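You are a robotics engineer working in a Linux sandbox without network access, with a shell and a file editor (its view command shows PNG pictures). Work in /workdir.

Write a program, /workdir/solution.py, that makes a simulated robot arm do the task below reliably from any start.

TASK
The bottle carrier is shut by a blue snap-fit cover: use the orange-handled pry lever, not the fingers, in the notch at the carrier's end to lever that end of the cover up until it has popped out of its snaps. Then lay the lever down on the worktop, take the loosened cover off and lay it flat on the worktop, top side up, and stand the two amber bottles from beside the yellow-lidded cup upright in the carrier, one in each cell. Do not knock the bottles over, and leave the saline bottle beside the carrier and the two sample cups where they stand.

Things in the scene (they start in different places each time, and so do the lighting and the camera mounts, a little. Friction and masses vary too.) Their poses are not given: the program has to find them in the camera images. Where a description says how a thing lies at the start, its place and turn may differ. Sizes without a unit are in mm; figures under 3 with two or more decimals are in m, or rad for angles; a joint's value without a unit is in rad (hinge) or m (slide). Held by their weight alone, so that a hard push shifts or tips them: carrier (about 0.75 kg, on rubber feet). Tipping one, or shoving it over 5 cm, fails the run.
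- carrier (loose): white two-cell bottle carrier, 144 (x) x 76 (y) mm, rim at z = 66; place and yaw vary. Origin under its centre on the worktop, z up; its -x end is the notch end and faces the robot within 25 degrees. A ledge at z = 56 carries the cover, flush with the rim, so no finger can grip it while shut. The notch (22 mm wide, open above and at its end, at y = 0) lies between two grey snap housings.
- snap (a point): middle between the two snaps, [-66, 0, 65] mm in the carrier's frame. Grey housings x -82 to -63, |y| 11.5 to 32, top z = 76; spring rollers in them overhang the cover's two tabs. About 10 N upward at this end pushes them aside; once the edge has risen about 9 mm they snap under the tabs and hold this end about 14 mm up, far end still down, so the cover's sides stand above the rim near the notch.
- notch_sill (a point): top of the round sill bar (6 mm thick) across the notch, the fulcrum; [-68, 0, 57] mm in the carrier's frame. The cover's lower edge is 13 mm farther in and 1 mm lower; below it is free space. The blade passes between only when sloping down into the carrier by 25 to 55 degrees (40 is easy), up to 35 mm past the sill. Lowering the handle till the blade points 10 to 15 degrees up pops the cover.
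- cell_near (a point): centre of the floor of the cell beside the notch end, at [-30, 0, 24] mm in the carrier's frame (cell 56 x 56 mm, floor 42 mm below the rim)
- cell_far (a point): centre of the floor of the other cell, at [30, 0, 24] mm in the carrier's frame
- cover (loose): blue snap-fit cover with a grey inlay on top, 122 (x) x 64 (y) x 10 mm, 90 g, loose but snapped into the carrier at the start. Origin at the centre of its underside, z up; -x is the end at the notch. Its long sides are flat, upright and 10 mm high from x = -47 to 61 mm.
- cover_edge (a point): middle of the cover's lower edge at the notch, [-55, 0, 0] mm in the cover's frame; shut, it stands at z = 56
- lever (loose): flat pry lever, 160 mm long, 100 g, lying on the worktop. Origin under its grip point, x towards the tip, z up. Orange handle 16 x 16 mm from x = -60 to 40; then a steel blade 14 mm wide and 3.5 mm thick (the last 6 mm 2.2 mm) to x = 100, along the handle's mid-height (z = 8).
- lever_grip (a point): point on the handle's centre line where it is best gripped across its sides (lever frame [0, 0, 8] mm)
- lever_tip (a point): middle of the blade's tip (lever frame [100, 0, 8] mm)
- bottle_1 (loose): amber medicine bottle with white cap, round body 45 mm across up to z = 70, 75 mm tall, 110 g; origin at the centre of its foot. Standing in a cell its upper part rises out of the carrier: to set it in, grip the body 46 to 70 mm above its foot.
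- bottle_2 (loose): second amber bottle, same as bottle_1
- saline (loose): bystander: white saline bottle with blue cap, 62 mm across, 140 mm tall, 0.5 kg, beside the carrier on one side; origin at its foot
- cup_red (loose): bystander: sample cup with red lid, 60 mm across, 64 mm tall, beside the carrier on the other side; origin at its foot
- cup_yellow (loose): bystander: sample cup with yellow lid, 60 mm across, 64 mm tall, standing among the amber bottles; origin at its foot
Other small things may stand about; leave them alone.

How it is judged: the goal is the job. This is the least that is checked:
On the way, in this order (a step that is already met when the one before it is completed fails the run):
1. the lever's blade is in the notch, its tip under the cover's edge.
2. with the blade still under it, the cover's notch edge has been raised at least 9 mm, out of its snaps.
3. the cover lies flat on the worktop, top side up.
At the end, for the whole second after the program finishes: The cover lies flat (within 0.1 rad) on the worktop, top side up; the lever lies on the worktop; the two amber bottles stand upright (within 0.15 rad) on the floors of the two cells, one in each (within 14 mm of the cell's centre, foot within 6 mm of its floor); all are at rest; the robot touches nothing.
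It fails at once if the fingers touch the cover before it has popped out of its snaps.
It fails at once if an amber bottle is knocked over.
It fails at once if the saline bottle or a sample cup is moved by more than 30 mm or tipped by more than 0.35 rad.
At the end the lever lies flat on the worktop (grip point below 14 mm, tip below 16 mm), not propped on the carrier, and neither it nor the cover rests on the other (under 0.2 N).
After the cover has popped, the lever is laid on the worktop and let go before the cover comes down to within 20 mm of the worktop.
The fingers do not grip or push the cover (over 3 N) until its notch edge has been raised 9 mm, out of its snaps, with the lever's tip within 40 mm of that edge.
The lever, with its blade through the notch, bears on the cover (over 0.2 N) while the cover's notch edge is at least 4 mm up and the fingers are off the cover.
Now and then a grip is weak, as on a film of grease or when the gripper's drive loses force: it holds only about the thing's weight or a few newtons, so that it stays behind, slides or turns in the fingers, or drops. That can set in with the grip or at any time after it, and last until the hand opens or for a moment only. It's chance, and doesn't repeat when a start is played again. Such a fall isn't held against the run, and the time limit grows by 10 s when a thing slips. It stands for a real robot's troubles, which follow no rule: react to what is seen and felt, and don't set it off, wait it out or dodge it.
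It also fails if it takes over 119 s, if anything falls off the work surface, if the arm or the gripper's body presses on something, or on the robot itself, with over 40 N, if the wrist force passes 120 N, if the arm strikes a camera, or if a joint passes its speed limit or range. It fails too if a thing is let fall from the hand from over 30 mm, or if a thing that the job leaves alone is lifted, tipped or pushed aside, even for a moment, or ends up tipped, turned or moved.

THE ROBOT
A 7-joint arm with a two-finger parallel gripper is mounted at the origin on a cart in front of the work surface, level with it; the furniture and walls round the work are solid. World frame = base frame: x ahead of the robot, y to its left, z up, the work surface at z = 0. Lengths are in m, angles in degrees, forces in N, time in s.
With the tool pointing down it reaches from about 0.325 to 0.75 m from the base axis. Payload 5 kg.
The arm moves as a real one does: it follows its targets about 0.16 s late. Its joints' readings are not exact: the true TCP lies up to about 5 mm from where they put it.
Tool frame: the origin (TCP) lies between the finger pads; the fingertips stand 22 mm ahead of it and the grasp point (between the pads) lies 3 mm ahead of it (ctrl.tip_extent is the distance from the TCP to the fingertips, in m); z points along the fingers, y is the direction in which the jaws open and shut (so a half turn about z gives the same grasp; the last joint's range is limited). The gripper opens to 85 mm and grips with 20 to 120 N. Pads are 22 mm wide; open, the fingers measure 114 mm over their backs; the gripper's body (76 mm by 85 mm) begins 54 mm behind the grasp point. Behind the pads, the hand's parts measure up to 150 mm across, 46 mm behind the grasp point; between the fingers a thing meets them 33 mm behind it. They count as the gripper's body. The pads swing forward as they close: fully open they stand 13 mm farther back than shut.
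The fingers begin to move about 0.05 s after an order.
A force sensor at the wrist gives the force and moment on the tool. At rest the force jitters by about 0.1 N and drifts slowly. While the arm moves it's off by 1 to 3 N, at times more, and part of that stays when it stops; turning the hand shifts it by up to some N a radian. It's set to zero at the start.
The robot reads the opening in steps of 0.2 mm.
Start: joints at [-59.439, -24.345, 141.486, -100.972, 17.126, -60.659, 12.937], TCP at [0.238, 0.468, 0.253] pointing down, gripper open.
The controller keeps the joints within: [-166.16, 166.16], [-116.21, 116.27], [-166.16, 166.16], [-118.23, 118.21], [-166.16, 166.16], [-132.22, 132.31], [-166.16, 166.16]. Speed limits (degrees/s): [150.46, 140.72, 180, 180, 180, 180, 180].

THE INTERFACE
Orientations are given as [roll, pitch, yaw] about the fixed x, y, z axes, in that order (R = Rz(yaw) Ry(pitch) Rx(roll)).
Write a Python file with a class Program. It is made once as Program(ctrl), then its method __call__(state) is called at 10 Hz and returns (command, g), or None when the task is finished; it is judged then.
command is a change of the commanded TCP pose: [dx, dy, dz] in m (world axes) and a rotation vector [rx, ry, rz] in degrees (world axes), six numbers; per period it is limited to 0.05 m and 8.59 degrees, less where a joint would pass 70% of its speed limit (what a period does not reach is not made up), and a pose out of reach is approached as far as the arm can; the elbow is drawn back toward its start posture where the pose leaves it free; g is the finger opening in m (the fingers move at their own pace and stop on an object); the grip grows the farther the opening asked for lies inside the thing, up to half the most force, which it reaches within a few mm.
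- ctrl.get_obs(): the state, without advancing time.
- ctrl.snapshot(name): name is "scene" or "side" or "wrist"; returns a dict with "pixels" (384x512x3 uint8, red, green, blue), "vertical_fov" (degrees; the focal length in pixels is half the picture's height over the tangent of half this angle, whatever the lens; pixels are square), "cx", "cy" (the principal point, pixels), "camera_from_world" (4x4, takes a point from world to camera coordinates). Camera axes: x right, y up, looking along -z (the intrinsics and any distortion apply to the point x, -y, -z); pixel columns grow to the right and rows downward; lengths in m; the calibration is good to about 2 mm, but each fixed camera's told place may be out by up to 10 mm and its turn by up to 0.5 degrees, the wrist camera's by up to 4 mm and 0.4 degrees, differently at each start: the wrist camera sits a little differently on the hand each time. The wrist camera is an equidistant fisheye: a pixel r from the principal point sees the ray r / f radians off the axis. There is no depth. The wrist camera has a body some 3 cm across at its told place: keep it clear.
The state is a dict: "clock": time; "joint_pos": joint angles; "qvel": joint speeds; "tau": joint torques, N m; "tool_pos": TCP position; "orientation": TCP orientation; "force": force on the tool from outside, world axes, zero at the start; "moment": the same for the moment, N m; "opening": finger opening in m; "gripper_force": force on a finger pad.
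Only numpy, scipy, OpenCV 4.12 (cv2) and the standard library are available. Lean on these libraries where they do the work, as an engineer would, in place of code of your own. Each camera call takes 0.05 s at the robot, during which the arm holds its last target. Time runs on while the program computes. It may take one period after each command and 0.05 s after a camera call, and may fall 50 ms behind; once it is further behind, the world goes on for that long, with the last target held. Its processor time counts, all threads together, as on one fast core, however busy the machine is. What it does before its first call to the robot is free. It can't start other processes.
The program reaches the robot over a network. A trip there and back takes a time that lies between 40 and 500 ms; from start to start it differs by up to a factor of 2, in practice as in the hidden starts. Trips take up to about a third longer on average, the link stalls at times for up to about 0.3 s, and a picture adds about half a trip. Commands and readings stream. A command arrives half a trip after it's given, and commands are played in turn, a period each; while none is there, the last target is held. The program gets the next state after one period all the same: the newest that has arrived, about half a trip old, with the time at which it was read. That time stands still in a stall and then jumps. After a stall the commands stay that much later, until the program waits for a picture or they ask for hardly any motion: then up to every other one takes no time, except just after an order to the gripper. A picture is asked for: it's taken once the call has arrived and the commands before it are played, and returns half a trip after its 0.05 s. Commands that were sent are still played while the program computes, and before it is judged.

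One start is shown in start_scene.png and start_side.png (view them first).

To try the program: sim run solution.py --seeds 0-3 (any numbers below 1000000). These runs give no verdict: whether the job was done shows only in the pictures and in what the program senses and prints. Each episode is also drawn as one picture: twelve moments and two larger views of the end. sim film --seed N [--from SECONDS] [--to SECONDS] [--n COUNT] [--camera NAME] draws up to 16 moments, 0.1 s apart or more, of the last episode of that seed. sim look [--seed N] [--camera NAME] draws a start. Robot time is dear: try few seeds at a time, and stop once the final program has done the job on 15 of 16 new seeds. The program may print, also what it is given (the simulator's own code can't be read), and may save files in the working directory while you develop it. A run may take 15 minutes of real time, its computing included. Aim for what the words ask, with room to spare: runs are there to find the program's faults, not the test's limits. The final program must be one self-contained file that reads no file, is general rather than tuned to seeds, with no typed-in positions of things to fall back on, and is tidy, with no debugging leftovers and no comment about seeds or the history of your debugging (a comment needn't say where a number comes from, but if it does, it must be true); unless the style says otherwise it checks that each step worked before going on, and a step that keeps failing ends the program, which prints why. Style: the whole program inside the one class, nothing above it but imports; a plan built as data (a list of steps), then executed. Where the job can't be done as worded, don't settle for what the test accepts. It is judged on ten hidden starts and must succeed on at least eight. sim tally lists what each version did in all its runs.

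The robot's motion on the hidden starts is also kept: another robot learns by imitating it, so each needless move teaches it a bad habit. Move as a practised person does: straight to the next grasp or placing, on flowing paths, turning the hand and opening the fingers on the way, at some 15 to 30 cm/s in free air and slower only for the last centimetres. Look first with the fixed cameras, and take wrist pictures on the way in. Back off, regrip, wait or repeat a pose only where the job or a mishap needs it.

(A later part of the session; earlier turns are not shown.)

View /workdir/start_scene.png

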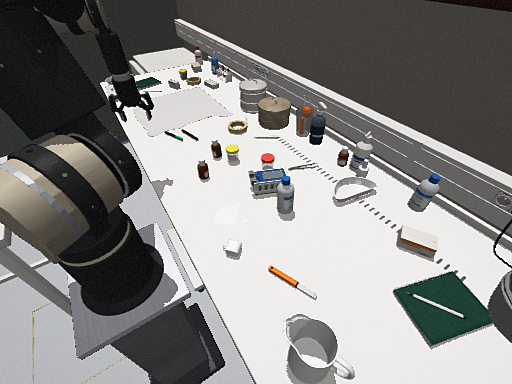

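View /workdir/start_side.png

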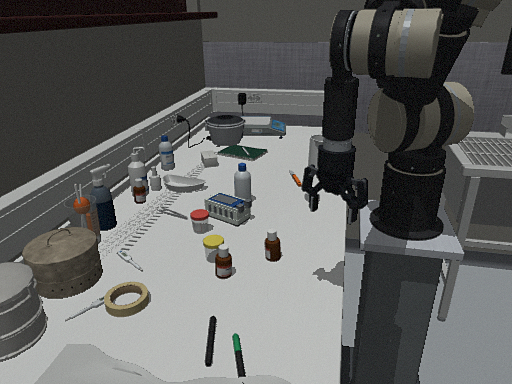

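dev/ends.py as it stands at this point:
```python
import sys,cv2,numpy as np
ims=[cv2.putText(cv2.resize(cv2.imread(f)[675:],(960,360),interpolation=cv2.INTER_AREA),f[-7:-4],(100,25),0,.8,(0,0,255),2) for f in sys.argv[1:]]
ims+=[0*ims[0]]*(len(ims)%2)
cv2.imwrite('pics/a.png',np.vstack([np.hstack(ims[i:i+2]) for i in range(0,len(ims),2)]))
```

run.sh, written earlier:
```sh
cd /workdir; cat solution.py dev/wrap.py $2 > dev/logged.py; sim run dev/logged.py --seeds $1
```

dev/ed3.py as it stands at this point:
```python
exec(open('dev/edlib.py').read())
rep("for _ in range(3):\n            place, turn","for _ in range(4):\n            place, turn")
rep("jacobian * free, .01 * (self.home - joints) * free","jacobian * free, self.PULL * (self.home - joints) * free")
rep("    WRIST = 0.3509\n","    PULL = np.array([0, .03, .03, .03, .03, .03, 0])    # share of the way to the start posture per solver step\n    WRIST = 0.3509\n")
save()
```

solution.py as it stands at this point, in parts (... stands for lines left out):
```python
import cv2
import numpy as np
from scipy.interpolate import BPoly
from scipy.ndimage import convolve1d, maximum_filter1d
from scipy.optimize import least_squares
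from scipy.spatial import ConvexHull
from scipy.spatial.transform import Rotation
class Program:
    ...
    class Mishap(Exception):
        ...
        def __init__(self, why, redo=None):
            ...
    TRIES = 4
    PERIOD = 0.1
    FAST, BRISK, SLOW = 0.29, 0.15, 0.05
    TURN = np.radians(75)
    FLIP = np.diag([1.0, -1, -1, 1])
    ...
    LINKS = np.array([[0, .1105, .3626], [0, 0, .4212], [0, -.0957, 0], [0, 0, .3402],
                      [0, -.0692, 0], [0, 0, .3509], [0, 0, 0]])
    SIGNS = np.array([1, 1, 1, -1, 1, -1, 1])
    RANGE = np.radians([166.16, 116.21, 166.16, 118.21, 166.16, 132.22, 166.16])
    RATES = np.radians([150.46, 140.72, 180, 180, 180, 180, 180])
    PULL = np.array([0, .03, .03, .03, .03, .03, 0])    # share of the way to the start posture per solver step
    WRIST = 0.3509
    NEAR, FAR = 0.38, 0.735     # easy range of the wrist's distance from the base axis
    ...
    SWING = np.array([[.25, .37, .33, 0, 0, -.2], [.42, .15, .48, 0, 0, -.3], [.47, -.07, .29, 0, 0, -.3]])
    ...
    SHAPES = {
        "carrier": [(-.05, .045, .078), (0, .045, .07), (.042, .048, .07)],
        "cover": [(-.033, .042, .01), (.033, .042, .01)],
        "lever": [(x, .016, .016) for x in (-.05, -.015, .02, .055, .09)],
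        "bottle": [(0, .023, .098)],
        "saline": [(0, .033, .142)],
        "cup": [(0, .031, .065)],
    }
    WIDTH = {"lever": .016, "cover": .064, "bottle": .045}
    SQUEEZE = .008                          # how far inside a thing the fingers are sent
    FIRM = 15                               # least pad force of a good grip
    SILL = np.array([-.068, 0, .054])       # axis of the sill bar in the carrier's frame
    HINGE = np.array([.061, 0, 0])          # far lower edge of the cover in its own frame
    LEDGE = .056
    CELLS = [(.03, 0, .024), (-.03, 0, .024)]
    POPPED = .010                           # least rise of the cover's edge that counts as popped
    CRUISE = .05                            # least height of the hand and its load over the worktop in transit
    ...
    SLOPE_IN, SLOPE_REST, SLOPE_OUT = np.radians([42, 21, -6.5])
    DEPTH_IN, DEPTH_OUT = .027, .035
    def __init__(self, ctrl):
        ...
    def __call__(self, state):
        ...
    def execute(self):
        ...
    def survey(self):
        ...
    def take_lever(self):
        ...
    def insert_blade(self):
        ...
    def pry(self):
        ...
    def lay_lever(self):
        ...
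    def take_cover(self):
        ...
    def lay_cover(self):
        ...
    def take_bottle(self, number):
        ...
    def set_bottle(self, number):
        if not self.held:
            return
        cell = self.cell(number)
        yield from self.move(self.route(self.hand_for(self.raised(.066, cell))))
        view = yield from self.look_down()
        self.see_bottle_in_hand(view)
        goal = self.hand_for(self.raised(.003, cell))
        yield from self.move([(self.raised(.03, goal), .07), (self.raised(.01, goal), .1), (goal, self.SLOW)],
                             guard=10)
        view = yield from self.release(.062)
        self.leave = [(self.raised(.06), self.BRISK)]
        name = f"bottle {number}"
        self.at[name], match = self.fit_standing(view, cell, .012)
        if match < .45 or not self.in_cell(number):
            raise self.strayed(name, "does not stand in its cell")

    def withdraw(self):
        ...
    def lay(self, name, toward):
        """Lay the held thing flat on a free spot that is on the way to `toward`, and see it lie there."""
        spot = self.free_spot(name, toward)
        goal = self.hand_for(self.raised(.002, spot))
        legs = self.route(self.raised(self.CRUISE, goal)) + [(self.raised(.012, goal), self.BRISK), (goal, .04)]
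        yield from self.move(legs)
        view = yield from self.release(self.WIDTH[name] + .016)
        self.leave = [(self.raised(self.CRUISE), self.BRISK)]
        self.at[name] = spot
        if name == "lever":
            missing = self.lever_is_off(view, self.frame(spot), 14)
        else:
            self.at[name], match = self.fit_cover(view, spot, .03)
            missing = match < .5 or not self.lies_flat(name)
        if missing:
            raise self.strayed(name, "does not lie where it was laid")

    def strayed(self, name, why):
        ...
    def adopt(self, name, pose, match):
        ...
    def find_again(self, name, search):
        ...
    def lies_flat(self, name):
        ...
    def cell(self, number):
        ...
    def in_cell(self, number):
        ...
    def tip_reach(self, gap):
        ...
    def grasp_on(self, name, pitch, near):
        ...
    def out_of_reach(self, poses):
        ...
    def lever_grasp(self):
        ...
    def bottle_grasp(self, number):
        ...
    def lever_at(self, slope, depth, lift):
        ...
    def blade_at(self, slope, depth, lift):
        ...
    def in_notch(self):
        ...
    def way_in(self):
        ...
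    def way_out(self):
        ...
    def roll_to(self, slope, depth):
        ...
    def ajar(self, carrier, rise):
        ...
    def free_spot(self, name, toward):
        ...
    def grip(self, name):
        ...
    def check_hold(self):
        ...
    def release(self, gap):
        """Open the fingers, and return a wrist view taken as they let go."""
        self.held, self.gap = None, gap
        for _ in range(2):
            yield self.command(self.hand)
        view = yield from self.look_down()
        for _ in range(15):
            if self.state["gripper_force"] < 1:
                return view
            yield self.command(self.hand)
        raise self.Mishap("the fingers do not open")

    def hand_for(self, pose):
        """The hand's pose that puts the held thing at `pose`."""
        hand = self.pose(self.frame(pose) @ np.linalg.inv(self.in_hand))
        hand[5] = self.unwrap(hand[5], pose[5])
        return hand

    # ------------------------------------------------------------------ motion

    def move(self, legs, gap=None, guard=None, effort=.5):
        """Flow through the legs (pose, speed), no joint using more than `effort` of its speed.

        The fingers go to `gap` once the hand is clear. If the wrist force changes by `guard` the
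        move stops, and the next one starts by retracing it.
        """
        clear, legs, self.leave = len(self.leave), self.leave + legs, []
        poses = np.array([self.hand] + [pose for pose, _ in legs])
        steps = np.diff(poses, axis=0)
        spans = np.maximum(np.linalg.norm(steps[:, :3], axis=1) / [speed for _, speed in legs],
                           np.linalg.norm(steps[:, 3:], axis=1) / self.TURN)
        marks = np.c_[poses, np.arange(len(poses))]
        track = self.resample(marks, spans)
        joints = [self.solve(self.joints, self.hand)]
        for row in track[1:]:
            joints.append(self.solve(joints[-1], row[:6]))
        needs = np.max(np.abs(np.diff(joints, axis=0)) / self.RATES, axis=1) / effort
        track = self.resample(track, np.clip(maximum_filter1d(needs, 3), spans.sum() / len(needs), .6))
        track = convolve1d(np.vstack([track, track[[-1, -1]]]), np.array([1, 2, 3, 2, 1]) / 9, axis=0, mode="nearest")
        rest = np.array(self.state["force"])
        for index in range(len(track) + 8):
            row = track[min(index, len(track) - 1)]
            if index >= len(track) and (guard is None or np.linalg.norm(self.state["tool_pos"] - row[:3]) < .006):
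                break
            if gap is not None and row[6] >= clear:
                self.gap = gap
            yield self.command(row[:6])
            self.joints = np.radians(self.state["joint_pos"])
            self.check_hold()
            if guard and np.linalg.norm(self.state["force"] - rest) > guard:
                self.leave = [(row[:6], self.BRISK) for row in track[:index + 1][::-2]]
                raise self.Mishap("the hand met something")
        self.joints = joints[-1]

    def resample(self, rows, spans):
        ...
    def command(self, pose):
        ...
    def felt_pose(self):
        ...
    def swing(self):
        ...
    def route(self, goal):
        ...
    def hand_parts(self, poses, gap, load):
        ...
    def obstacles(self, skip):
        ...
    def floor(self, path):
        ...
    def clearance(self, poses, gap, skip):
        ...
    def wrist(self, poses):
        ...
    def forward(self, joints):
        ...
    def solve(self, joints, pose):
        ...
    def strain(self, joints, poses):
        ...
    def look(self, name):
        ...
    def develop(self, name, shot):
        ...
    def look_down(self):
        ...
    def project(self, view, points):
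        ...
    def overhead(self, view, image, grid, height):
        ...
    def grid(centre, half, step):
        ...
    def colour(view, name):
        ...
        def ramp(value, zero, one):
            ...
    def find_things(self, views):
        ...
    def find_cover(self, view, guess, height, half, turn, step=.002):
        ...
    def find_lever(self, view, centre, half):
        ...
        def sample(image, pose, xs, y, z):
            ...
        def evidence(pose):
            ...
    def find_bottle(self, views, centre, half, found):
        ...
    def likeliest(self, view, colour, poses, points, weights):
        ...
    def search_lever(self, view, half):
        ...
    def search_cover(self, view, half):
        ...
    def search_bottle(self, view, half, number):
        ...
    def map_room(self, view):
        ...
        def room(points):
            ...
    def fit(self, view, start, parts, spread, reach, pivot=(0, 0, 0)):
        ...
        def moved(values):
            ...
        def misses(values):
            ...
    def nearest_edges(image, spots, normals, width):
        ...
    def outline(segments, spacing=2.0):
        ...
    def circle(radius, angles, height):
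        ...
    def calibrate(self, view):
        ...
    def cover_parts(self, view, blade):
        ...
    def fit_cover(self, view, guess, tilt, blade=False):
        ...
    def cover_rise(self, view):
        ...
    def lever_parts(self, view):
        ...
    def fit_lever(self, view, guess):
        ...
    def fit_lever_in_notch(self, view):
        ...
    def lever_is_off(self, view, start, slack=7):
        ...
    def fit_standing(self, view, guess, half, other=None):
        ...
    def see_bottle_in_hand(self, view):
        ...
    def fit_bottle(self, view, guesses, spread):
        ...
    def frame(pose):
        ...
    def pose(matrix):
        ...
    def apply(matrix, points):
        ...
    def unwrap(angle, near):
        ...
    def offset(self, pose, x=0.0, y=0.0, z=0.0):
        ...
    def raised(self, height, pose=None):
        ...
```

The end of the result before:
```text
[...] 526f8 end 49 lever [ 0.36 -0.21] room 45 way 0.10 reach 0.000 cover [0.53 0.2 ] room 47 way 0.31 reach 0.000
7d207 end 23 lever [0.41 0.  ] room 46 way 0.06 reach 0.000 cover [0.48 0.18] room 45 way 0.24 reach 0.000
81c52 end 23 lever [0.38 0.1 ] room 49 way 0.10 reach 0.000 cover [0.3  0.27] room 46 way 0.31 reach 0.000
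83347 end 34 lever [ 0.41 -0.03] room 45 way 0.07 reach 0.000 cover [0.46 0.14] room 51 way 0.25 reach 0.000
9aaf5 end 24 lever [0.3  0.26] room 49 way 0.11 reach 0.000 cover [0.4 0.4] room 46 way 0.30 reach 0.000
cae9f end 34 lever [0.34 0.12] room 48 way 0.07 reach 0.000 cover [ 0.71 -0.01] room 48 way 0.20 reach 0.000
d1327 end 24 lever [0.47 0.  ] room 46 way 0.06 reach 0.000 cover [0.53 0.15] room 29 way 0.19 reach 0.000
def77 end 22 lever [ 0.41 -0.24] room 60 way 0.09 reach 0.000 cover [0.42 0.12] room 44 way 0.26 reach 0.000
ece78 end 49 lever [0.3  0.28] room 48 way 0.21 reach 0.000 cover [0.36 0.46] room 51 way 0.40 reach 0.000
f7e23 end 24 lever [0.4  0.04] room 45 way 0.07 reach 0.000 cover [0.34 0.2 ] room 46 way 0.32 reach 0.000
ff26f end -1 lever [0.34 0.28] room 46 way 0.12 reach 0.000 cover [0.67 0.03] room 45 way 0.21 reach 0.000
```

```bash
cd /workdir && sim run solution.py --seeds 200-207 | tee dev/last.txt | grep -v "drawn\|printed"; python3 dev/ends.py $(grep -o '/workdir/pics/film[^ ]*png' dev/last.txt); sim tally | tail -1
```

View /workdir/pics/a.png

```text
seed 200: ran (46.77 s, 0.25 s of it while the program computed)
  peaks (forces smoothed over 0.04 s; joint_speed as a share of its limit): {'wrist_N': 38.33, 'joint_speed': 0.52}
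    Done.
seed 201: ran (51.34 s, 0.28 s of it while the program computed)
  peaks (forces smoothed over 0.04 s; joint_speed as a share of its limit): {'wrist_N': 35.03, 'joint_speed': 0.49}
    8.5 s, insert blade: lever has slipped out of the fingers
    Done.
seed 202: ran (46.17 s, 0.34 s of it while the program computed)
  peaks (forces smoothed over 0.04 s; joint_speed as a share of its limit): {'wrist_N': 45.46, 'joint_speed': 0.49}
    Done.
seed 203: ran (49.43 s, 0.24 s of it while the program computed)
  peaks (forces smoothed over 0.04 s; joint_speed as a share of its limit): {'wrist_N': 27.26, 'joint_speed': 0.49}
    Done.
seed 204: ran (47.51 s, 0.25 s of it while the program computed)
  peaks (forces smoothed over 0.04 s; joint_speed as a share of its limit): {'wrist_N': 42.16, 'joint_speed': 0.5}
    Done.
seed 205: ran (52.31 s, 0.28 s of it while the program computed)
  peaks (forces smoothed over 0.04 s; joint_speed as a share of its limit): {'wrist_N': 102.91, 'joint_speed': 0.51}
    46.2 s, set bottle 2: the hand met something
    Done.
seed 206: ran (45.24 s, 0.33 s of it while the program computed)
  peaks (forces smoothed over 0.04 s; joint_speed as a share of its limit): {'wrist_N': 25.28, 'joint_speed': 0.5}
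    Done.
seed 207: ran (54.4 s, 0.47 s of it while the program computed)
  peaks (forces smoothed over 0.04 s; joint_speed as a share of its limit): {'wrist_N': 46.63, 'joint_speed': 0.49}
    42.7 s, set bottle 2: bottle 2 has slipped out of the fingers
    Done.
8 run
version 15, solution.py as it stands: 8 runs, on seeds 200-207; peak wrist force 103 N, highest fall 2 mm, largest shift of a thing to be left alone 0 mm
```

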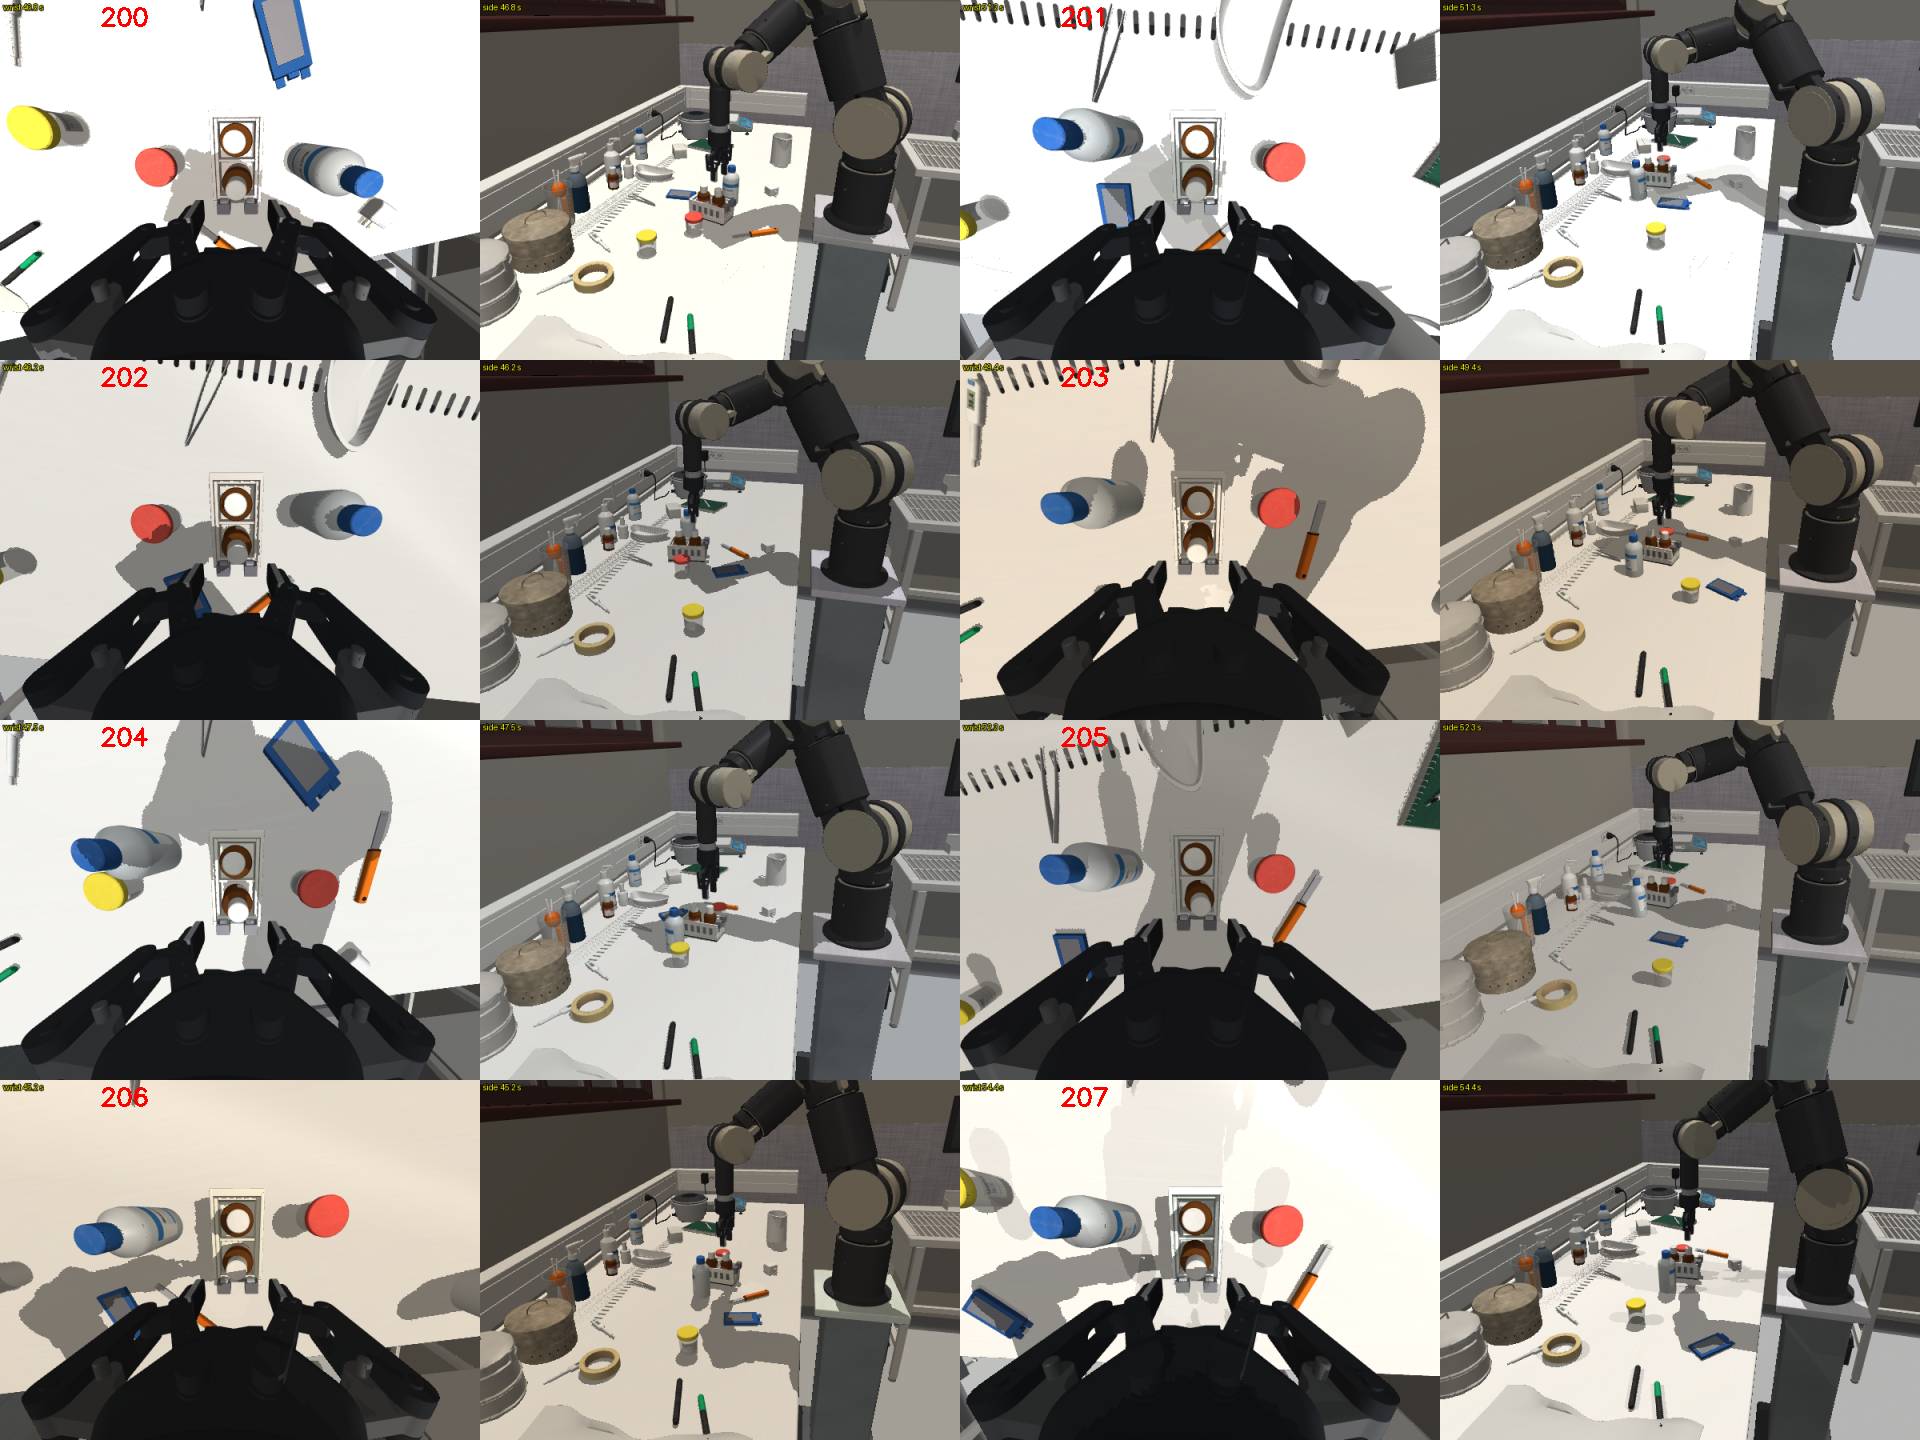

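```bash
cd /workdir && cp $(sim film --seed 205 --from 40 --to 49 --n 16 --camera wrist | cut -d' ' -f2) pics/c.png; cp $(sim film --seed 205 --from 45.2 --to 46.4 --n 4 --camera wrist | cut -d' ' -f2) pics/b.png
```

View /workdir/pics/c.png

View /workdir/pics/b.png

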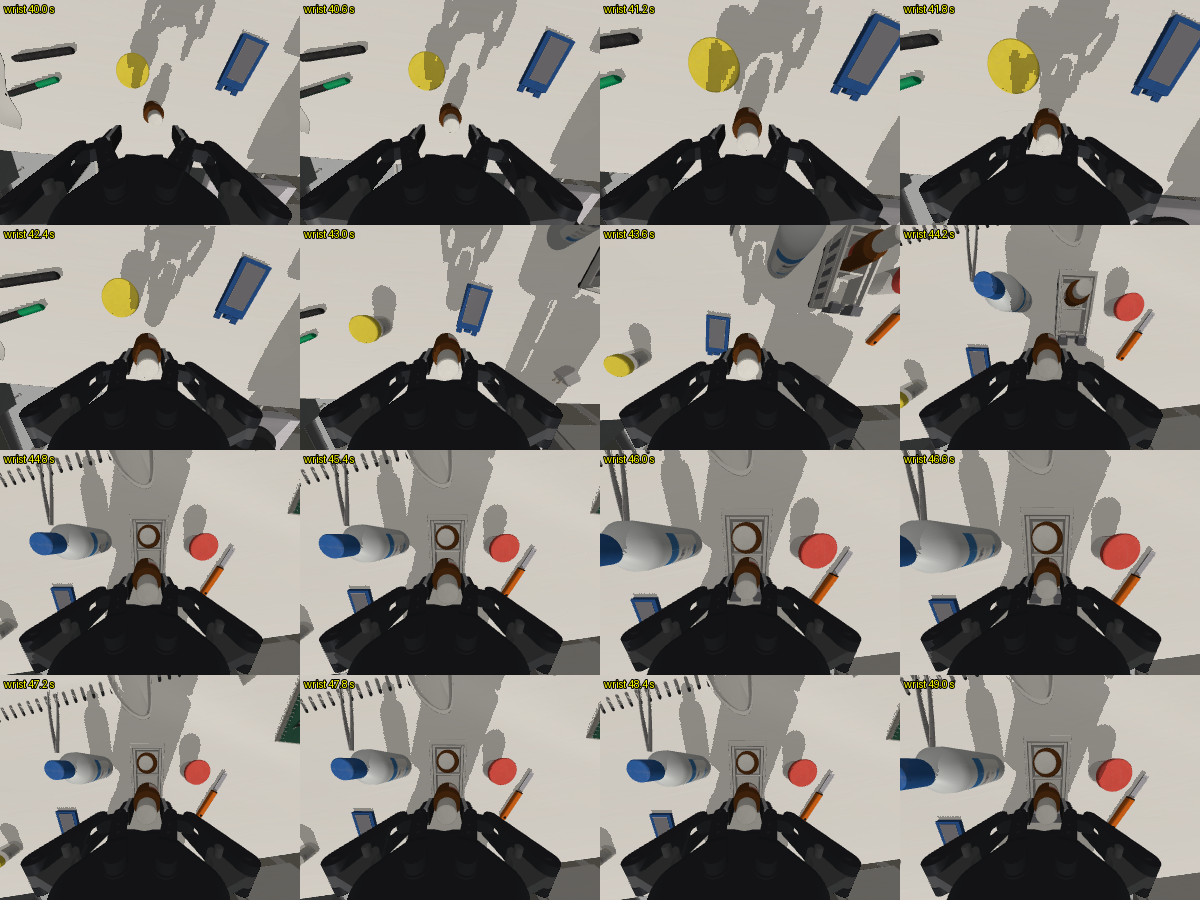

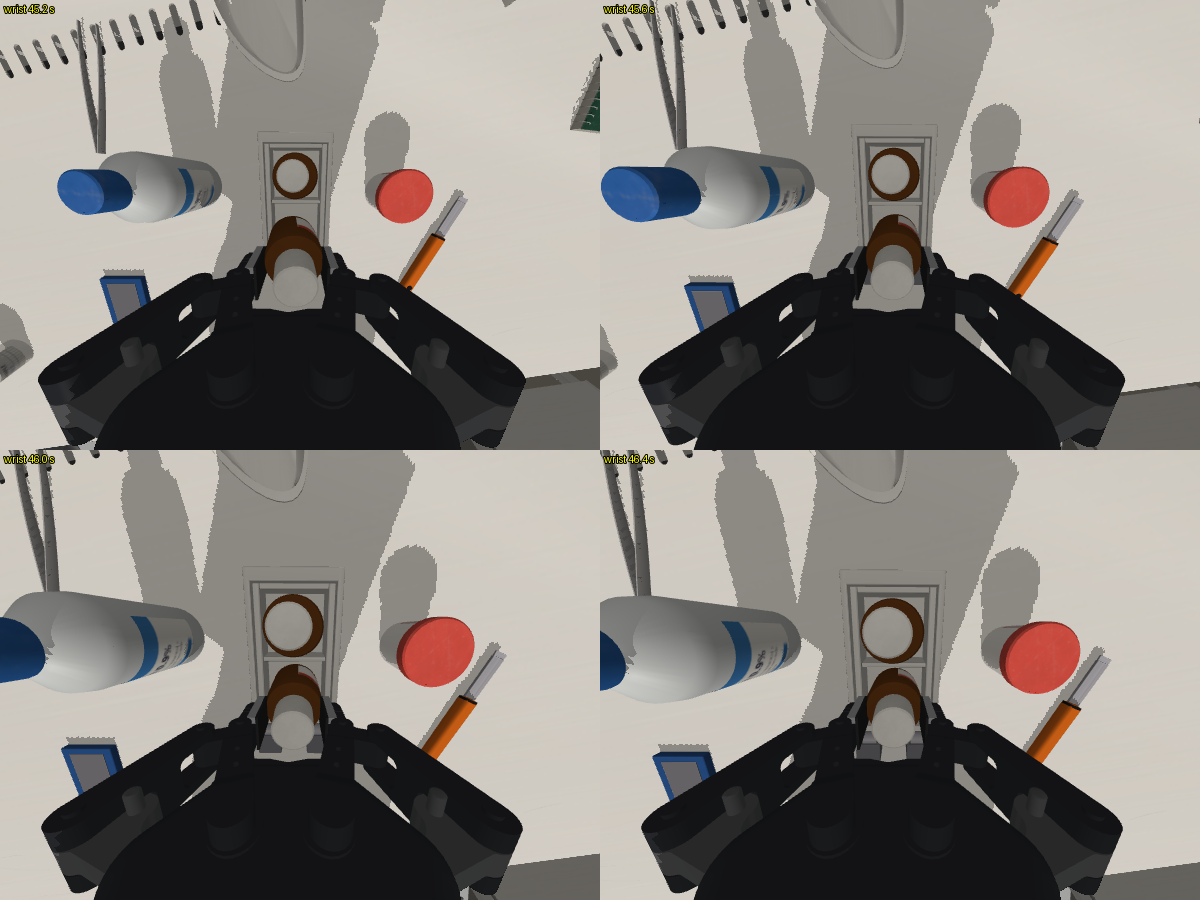

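```bash
cd /workdir && cp solution.py dev/v15_solution.py && cat > dev/ed17.py <<'EOF'
exec(open('dev/edlib.py').read())
rep('''    FIRM = 15 ''','''    EASED = .002                            # the same while setting it down: it slides if it lands early
    FIRM = 15 ''')
rep('''(goal, self.SLOW)],
                             guard=10)''','''(goal, self.SLOW)],
                             gap=self.WIDTH["bottle"] - self.EASED, guard=10, down_to=goal[2] + .022)''')
rep('''        legs = self.route(self.raised(self.CRUISE, goal)) + [(self.raised(.012, goal), self.BRISK), (goal, .04)]
        yield from self.move(legs)
''','''        self.leave = self.leave + self.route(self.raised(self.CRUISE, goal))
        yield from self.move([(self.raised(.012, goal), self.BRISK), (goal, .04)], gap=self.WIDTH[name] - self.EASED)
''')
rep("def move(self, legs, gap=None, guard=None, effort=.5):","def move(self, legs, gap=None, guard=None, down_to=0.0, effort=.5):")
rep('''If the wrist force changes by `guard` the
        move stops, and the next one starts by retracing it.''','''If the wrist force changes by `guard` above
        the height `down_to`, the move stops, and the next one starts by retracing it.''')
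rep('''if guard and np.linalg.norm(self.state["force"] - rest) > guard:''','''if guard and self.state["tool_pos"][2] > down_to and np.linalg.norm(self.state["force"] - rest) > guard:''')
rep('''            if self.state["gripper_force"] < 1:
                return view''','''            if self.state["gripper_force"] < 1:
                return view''')
save()
EOF
python3 dev/ed17.py; awk 'length>120' solution.py; cat > dev/i2.py <<'EOF'

Logged = Program
class Program(Logged):
    def see_bottle_in_hand(s,view):
        super().see_bottle_in_hand(view)
        if s.held=='bottle 2': s.in_hand[2,3]+=.010
EOF
bash dev/run.sh 205 dev/i2.py | tee dev/last.txt; python3 - <<'EOF'
exec(open('dev/ld.py').read())
import re
L,P=load(re.search(r'log (\w+)',open('dev/last.txt').read())[1])
for n,w in(('lever',.014),('cover',.062),('bottle 1',.043),('bottle 2',.043)):
    print(n,[(round(l[0]['gripper_force']),round(l[0]['force'][2])) for l in L if l[5]==n and abs(l[2]-w)<1e-6])
print([round(l[0]['force'][2]) for l in L[-25:]])
EOF
```

```text
seed 205: ran (49.58 s, 0.33 s of it while the program computed)
  peaks (forces smoothed over 0.04 s; joint_speed as a share of its limit): {'wrist_N': 77.73, 'joint_speed': 0.51}
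  printed:
      0.0 survey
      0.8 take lever
    log 8c619
      8.1 insert blade
      13.3 pry
      17.4 lay lever
      20.6 take cover
      24.6 lay cover
      28.3 take bottle 1
      31.7 set bottle 1
      36.5 take bottle 2
      41.8 set bottle 2
      47.2 withdraw
    Done.
seed 205 drawn, picture: /workdir/pics/film_62_205.png
1 run
lever [(59, -1), (59, -1), (59, -1), (59, -2), (59, -1), (59, 1), (59, 0), (59, 0)]
cover [(65, 0), (65, -1), (65, 0), (65, -1), (65, -1), (56, 0), (56, -1), (56, -1)]
bottle 1 [(61, -1), (61, 0), (61, 0), (22, -1), (22, -1), (22, -1), (22, -1), (22, -1), (22, 0), (22, -1), (22, 0), (22, 0), (22, 0)]
bottle 2 [(61, -1), (61, -1), (61, -1), (30, -1), (30, -1), (30, -1), (30, -2), (30, -1), (30, -1), (30, -1), (30, -1), (30, -1), (30, -1), (30, -1), (30, -1)]
[-1, -1, -1, -1, -2, -1, -1, -1, -1, -1, -1, -1, -1, 65, 79, 75, 0, 0, 0, 1, -1, 0, 1, 0, 0]
```

```bash
cd /workdir && sed -i 's/EASED = .002                            #/EASED = .0012                           #/' solution.py && python3 -m pyflakes solution.py; sim run solution.py --seeds 300-307 | tee dev/last.txt | grep -v "drawn\|printed"; python3 dev/ends.py $(grep -o '/workdir/pics/film[^ ]*png' dev/last.txt); sim tally | tail -1
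```

View /workdir/pics/a.png

```text
seed 300: ran (44.8 s, 0.24 s of it while the program computed)
  peaks (forces smoothed over 0.04 s; joint_speed as a share of its limit): {'wrist_N': 39.09, 'joint_speed': 0.5}
    Done.
seed 301: ran (45.54 s, 0.22 s of it while the program computed)
  peaks (forces smoothed over 0.04 s; joint_speed as a share of its limit): {'wrist_N': 38.95, 'joint_speed': 0.5}
    Done.
seed 302: ran (46.51 s, 0.3 s of it while the program computed)
  peaks (forces smoothed over 0.04 s; joint_speed as a share of its limit): {'wrist_N': 35.39, 'joint_speed': 0.49}
    Done.
seed 303: ran (48.87 s, 0.23 s of it while the program computed)
  peaks (forces smoothed over 0.04 s; joint_speed as a share of its limit): {'wrist_N': 40.13, 'joint_speed': 0.5}
    Done.
seed 304: ran (54.18 s, 0.42 s of it while the program computed)
  peaks (forces smoothed over 0.04 s; joint_speed as a share of its limit): {'wrist_N': 33.61, 'joint_speed': 0.52}
    32.7 s, set bottle 1: bottle 1 has slipped out of the fingers
    Done.
seed 305: ran (47.45 s, 0.28 s of it while the program computed)
  peaks (forces smoothed over 0.04 s; joint_speed as a share of its limit): {'wrist_N': 40.39, 'joint_speed': 0.5}
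    Done.
seed 306: ran (47.75 s, 0.33 s of it while the program computed)
  peaks (forces smoothed over 0.04 s; joint_speed as a share of its limit): {'wrist_N': 39.03, 'joint_speed': 0.49}
    Done.
seed 307: ran (48.49 s, 0.26 s of it while the program computed)
  peaks (forces smoothed over 0.04 s; joint_speed as a share of its limit): {'wrist_N': 44.66, 'joint_speed': 0.49}
    Done.
8 run
version 17, solution.py as it stands: 8 runs, on seeds 300-307; peak wrist force 45 N, highest fall 1 mm, largest shift of a thing to be left alone 0 mm
```

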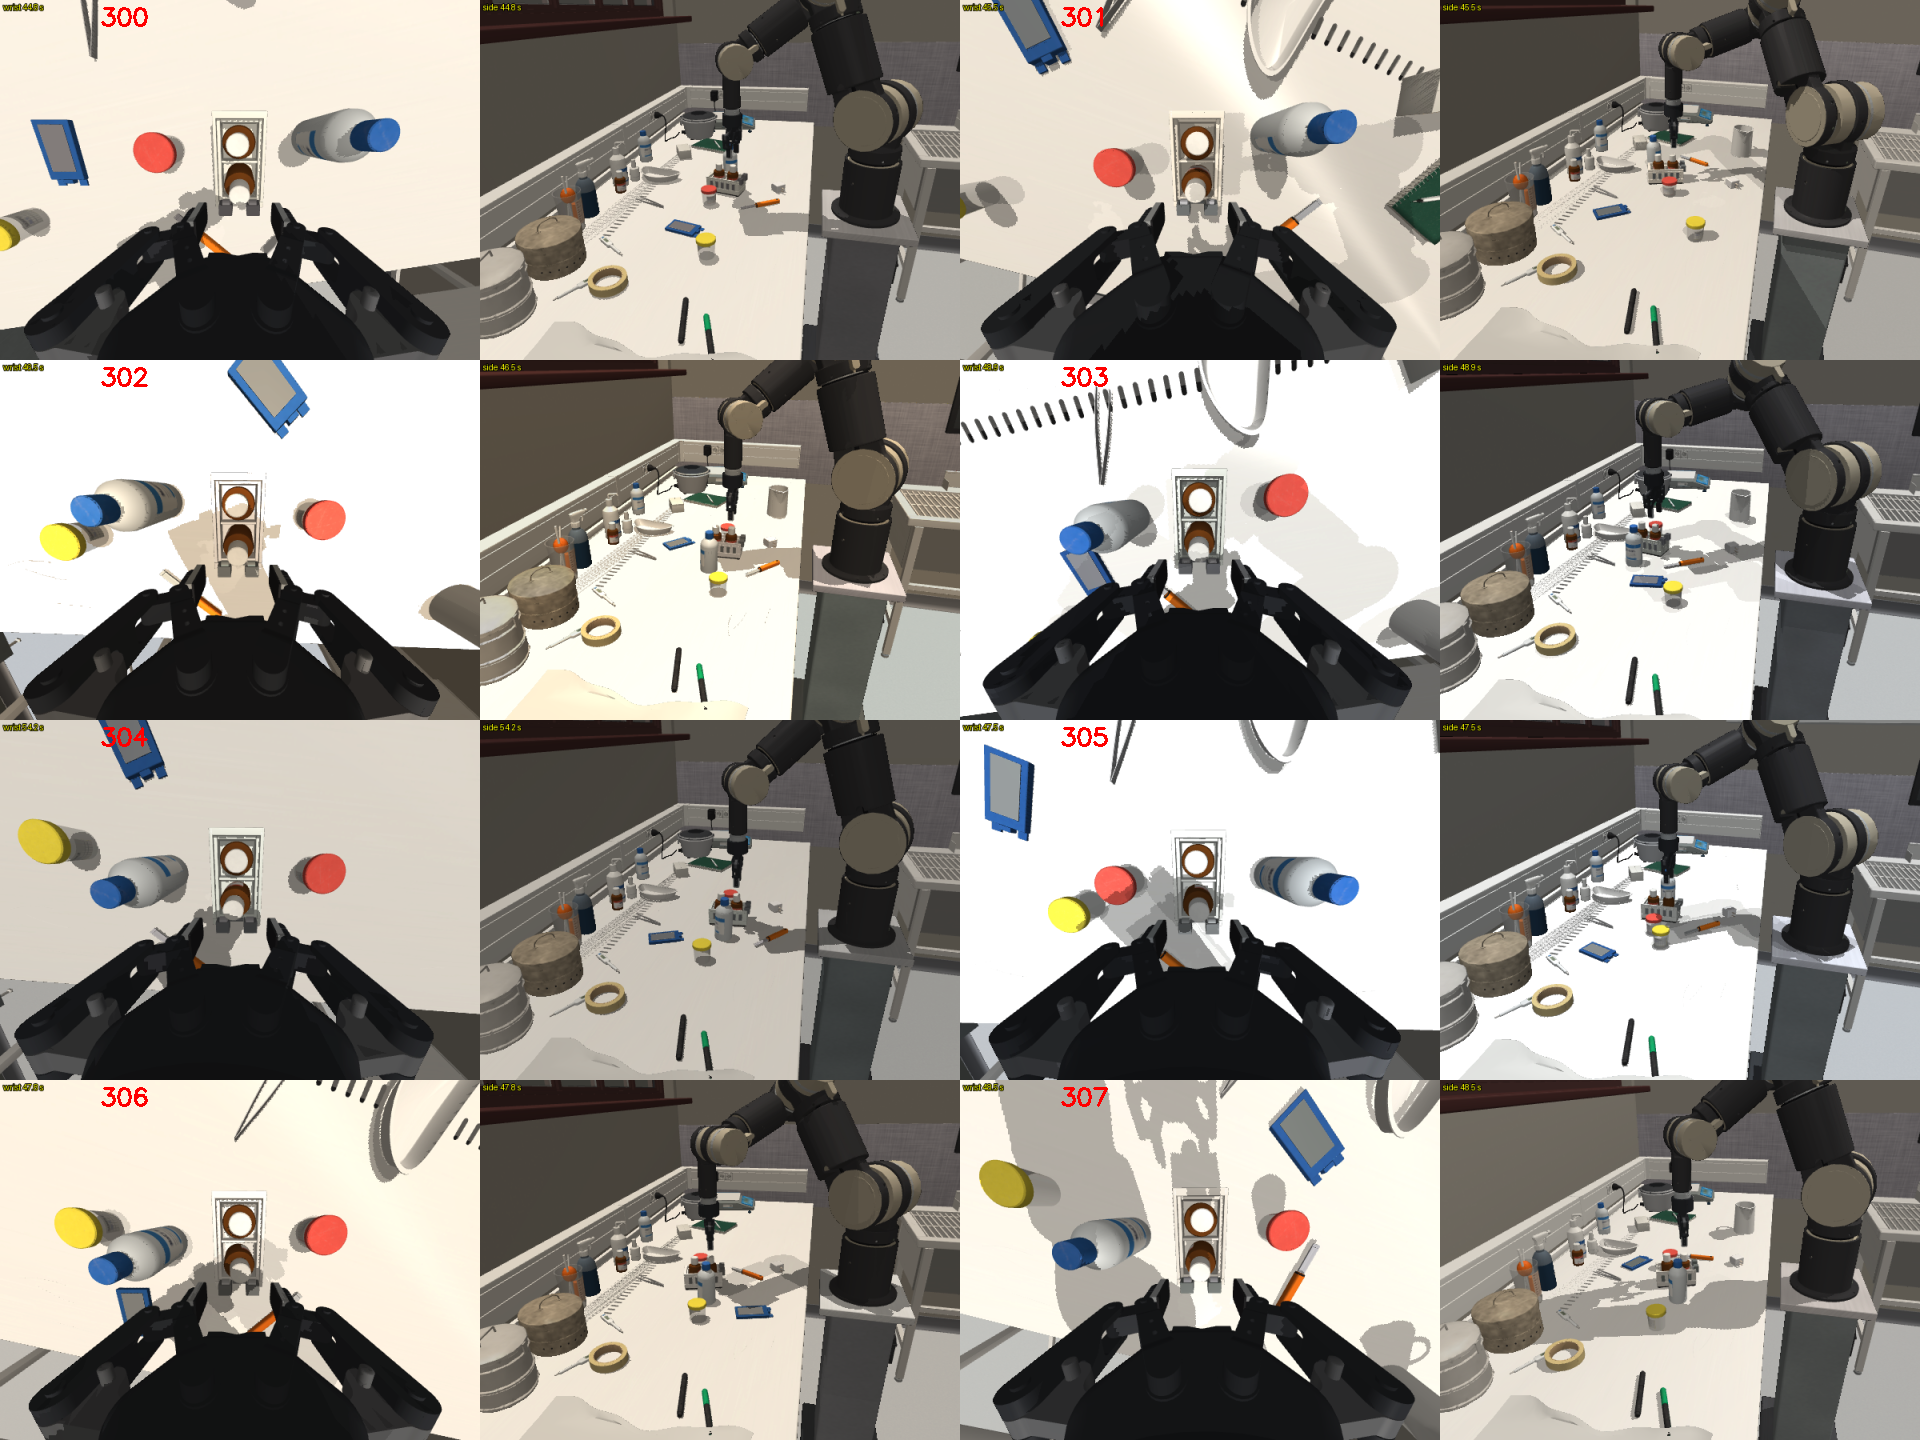

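```bash
cd /workdir && sim run solution.py --seeds 308-315 | tee dev/last.txt | grep -v "drawn\|printed"; python3 dev/ends.py $(grep -o '/workdir/pics/film[^ ]*png' dev/last.txt); sim tally | tail -5; grep -n -i "seed\|debug\|open(\|print" solution.py
```

View /workdir/pics/a.png

```text
seed 308: ran (44.38 s, 0.63 s of it while the program computed)
  peaks (forces smoothed over 0.04 s; joint_speed as a share of its limit): {'wrist_N': 35.06, 'joint_speed': 0.5}
    32.3 s, set bottle 1: bottle 1 has slipped out of the fingers
    40.7 s, set bottle 2: bottle 2 has slipped out of the fingers
    Done.
seed 309: ran (45.04 s, 0.41 s of it while the program computed)
  peaks (forces smoothed over 0.04 s; joint_speed as a share of its limit): {'wrist_N': 35.63, 'joint_speed': 0.49}
    31.6 s, set bottle 1: bottle 1 has slipped out of the fingers
    Done.
seed 310: ran (54.17 s, 0.32 s of it while the program computed)
  peaks (forces smoothed over 0.04 s; joint_speed as a share of its limit): {'wrist_N': 30.5, 'joint_speed': 0.5}
    13.1 s, insert blade: the lever does not sit right in the fingers
    Done.
seed 311: ran (51.79 s, 1.17 s of it while the program computed)
  peaks (forces smoothed over 0.04 s; joint_speed as a share of its limit): {'wrist_N': 41.65, 'joint_speed': 0.5}
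    8.3 s, insert blade: lever has slipped out of the fingers
    35.8 s, set bottle 1: bottle 1 has slipped out of the fingers
    43.0 s, set bottle 1: bottle 1 has slipped out of the fingers
    46.3 s, take bottle 1: bottle 1 is not to be found in a pose that can be gripped
    47.6 s, take bottle 1: bottle 1 is not to be found in a pose that can be gripped
    49.0 s, take bottle 1: bottle 1 is not to be found in a pose that can be gripped
    50.4 s, take bottle 1: bottle 1 is not to be found in a pose that can be gripped
    Giving up: 'take bottle 1' failed 4 times.
seed 312: ran (45.34 s, 0.27 s of it while the program computed)
  peaks (forces smoothed over 0.04 s; joint_speed as a share of its limit): {'wrist_N': 22.03, 'joint_speed': 0.49}
    Done.
seed 313: ran (42.51 s, 0.82 s of it while the program computed)
  peaks (forces smoothed over 0.04 s; joint_speed as a share of its limit): {'wrist_N': 34.35, 'joint_speed': 0.49}
    34.3 s, set bottle 1: bottle 1 has slipped out of the fingers
    36.3 s, take bottle 1: bottle 1 is not to be found in a pose that can be gripped
    37.8 s, take bottle 1: bottle 1 is not to be found in a pose that can be gripped
    39.4 s, take bottle 1: bottle 1 is not to be found in a pose that can be gripped
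    41.1 s, take bottle 1: bottle 1 is not to be found in a pose that can be gripped
    Giving up: 'take bottle 1' failed 4 times.
seed 314: ran (53.04 s, 1.32 s of it while the program computed)
  peaks (forces smoothed over 0.04 s; joint_speed as a share of its limit): {'wrist_N': 29.27, 'joint_speed': 0.59}
    19.3 s, pry: the cover has not popped
    27.3 s, take cover: cover is not under the hand
    43.4 s, set bottle 1: bottle 1 does not stand in its cell
    47.2 s, take bottle 1: bottle 1 is not to be found in a pose that can be gripped
    48.7 s, take bottle 1: bottle 1 is not to be found in a pose that can be gripped
    50.1 s, take bottle 1: bottle 1 is not to be found in a pose that can be gripped
    51.6 s, take bottle 1: bottle 1 is not to be found in a pose that can be gripped
    Giving up: 'take bottle 1' failed 4 times.
seed 315: ran (65.16 s, 0.43 s of it while the program computed)
  peaks (forces smoothed over 0.04 s; joint_speed as a share of its limit): {'wrist_N': 44.84, 'joint_speed': 0.49}
    8.2 s, insert blade: lever has slipped out of the fingers
    13.3 s, insert blade: lever has slipped out of the fingers
    24.5 s, insert blade: the lever does not sit right in the fingers
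    Done.
8 run
version 13, solution.py: 16 runs, on seeds 100-115; peak wrist force 49 N, highest fall 2 mm, largest shift of a thing to be left alone 21 mm
version 14, dev/logged.py: 3 runs, on seeds 101,110,115; peak wrist force 45 N, highest fall 1 mm, largest shift of a thing to be left alone 0 mm
version 15, solution.py: 8 runs, on seeds 200-207; peak wrist force 103 N, highest fall 2 mm, largest shift of a thing to be left alone 0 mm
version 16, dev/logged.py: 1 runs, on seeds 205; peak wrist force 78 N, highest fall 1 mm, largest shift of a thing to be left alone 0 mm
version 17, solution.py as it stands: 16 runs, on seeds 300-315; peak wrist force 45 N, highest fall 47 mm, largest shift of a thing to be left alone 0 mm
115:                print(f"{self.state['clock']:.1f} s, {name}: {mishap}")
117:                    print(f"Giving up: '{name}' failed {self.TRIES} times.")
120:        print("Done.")
```

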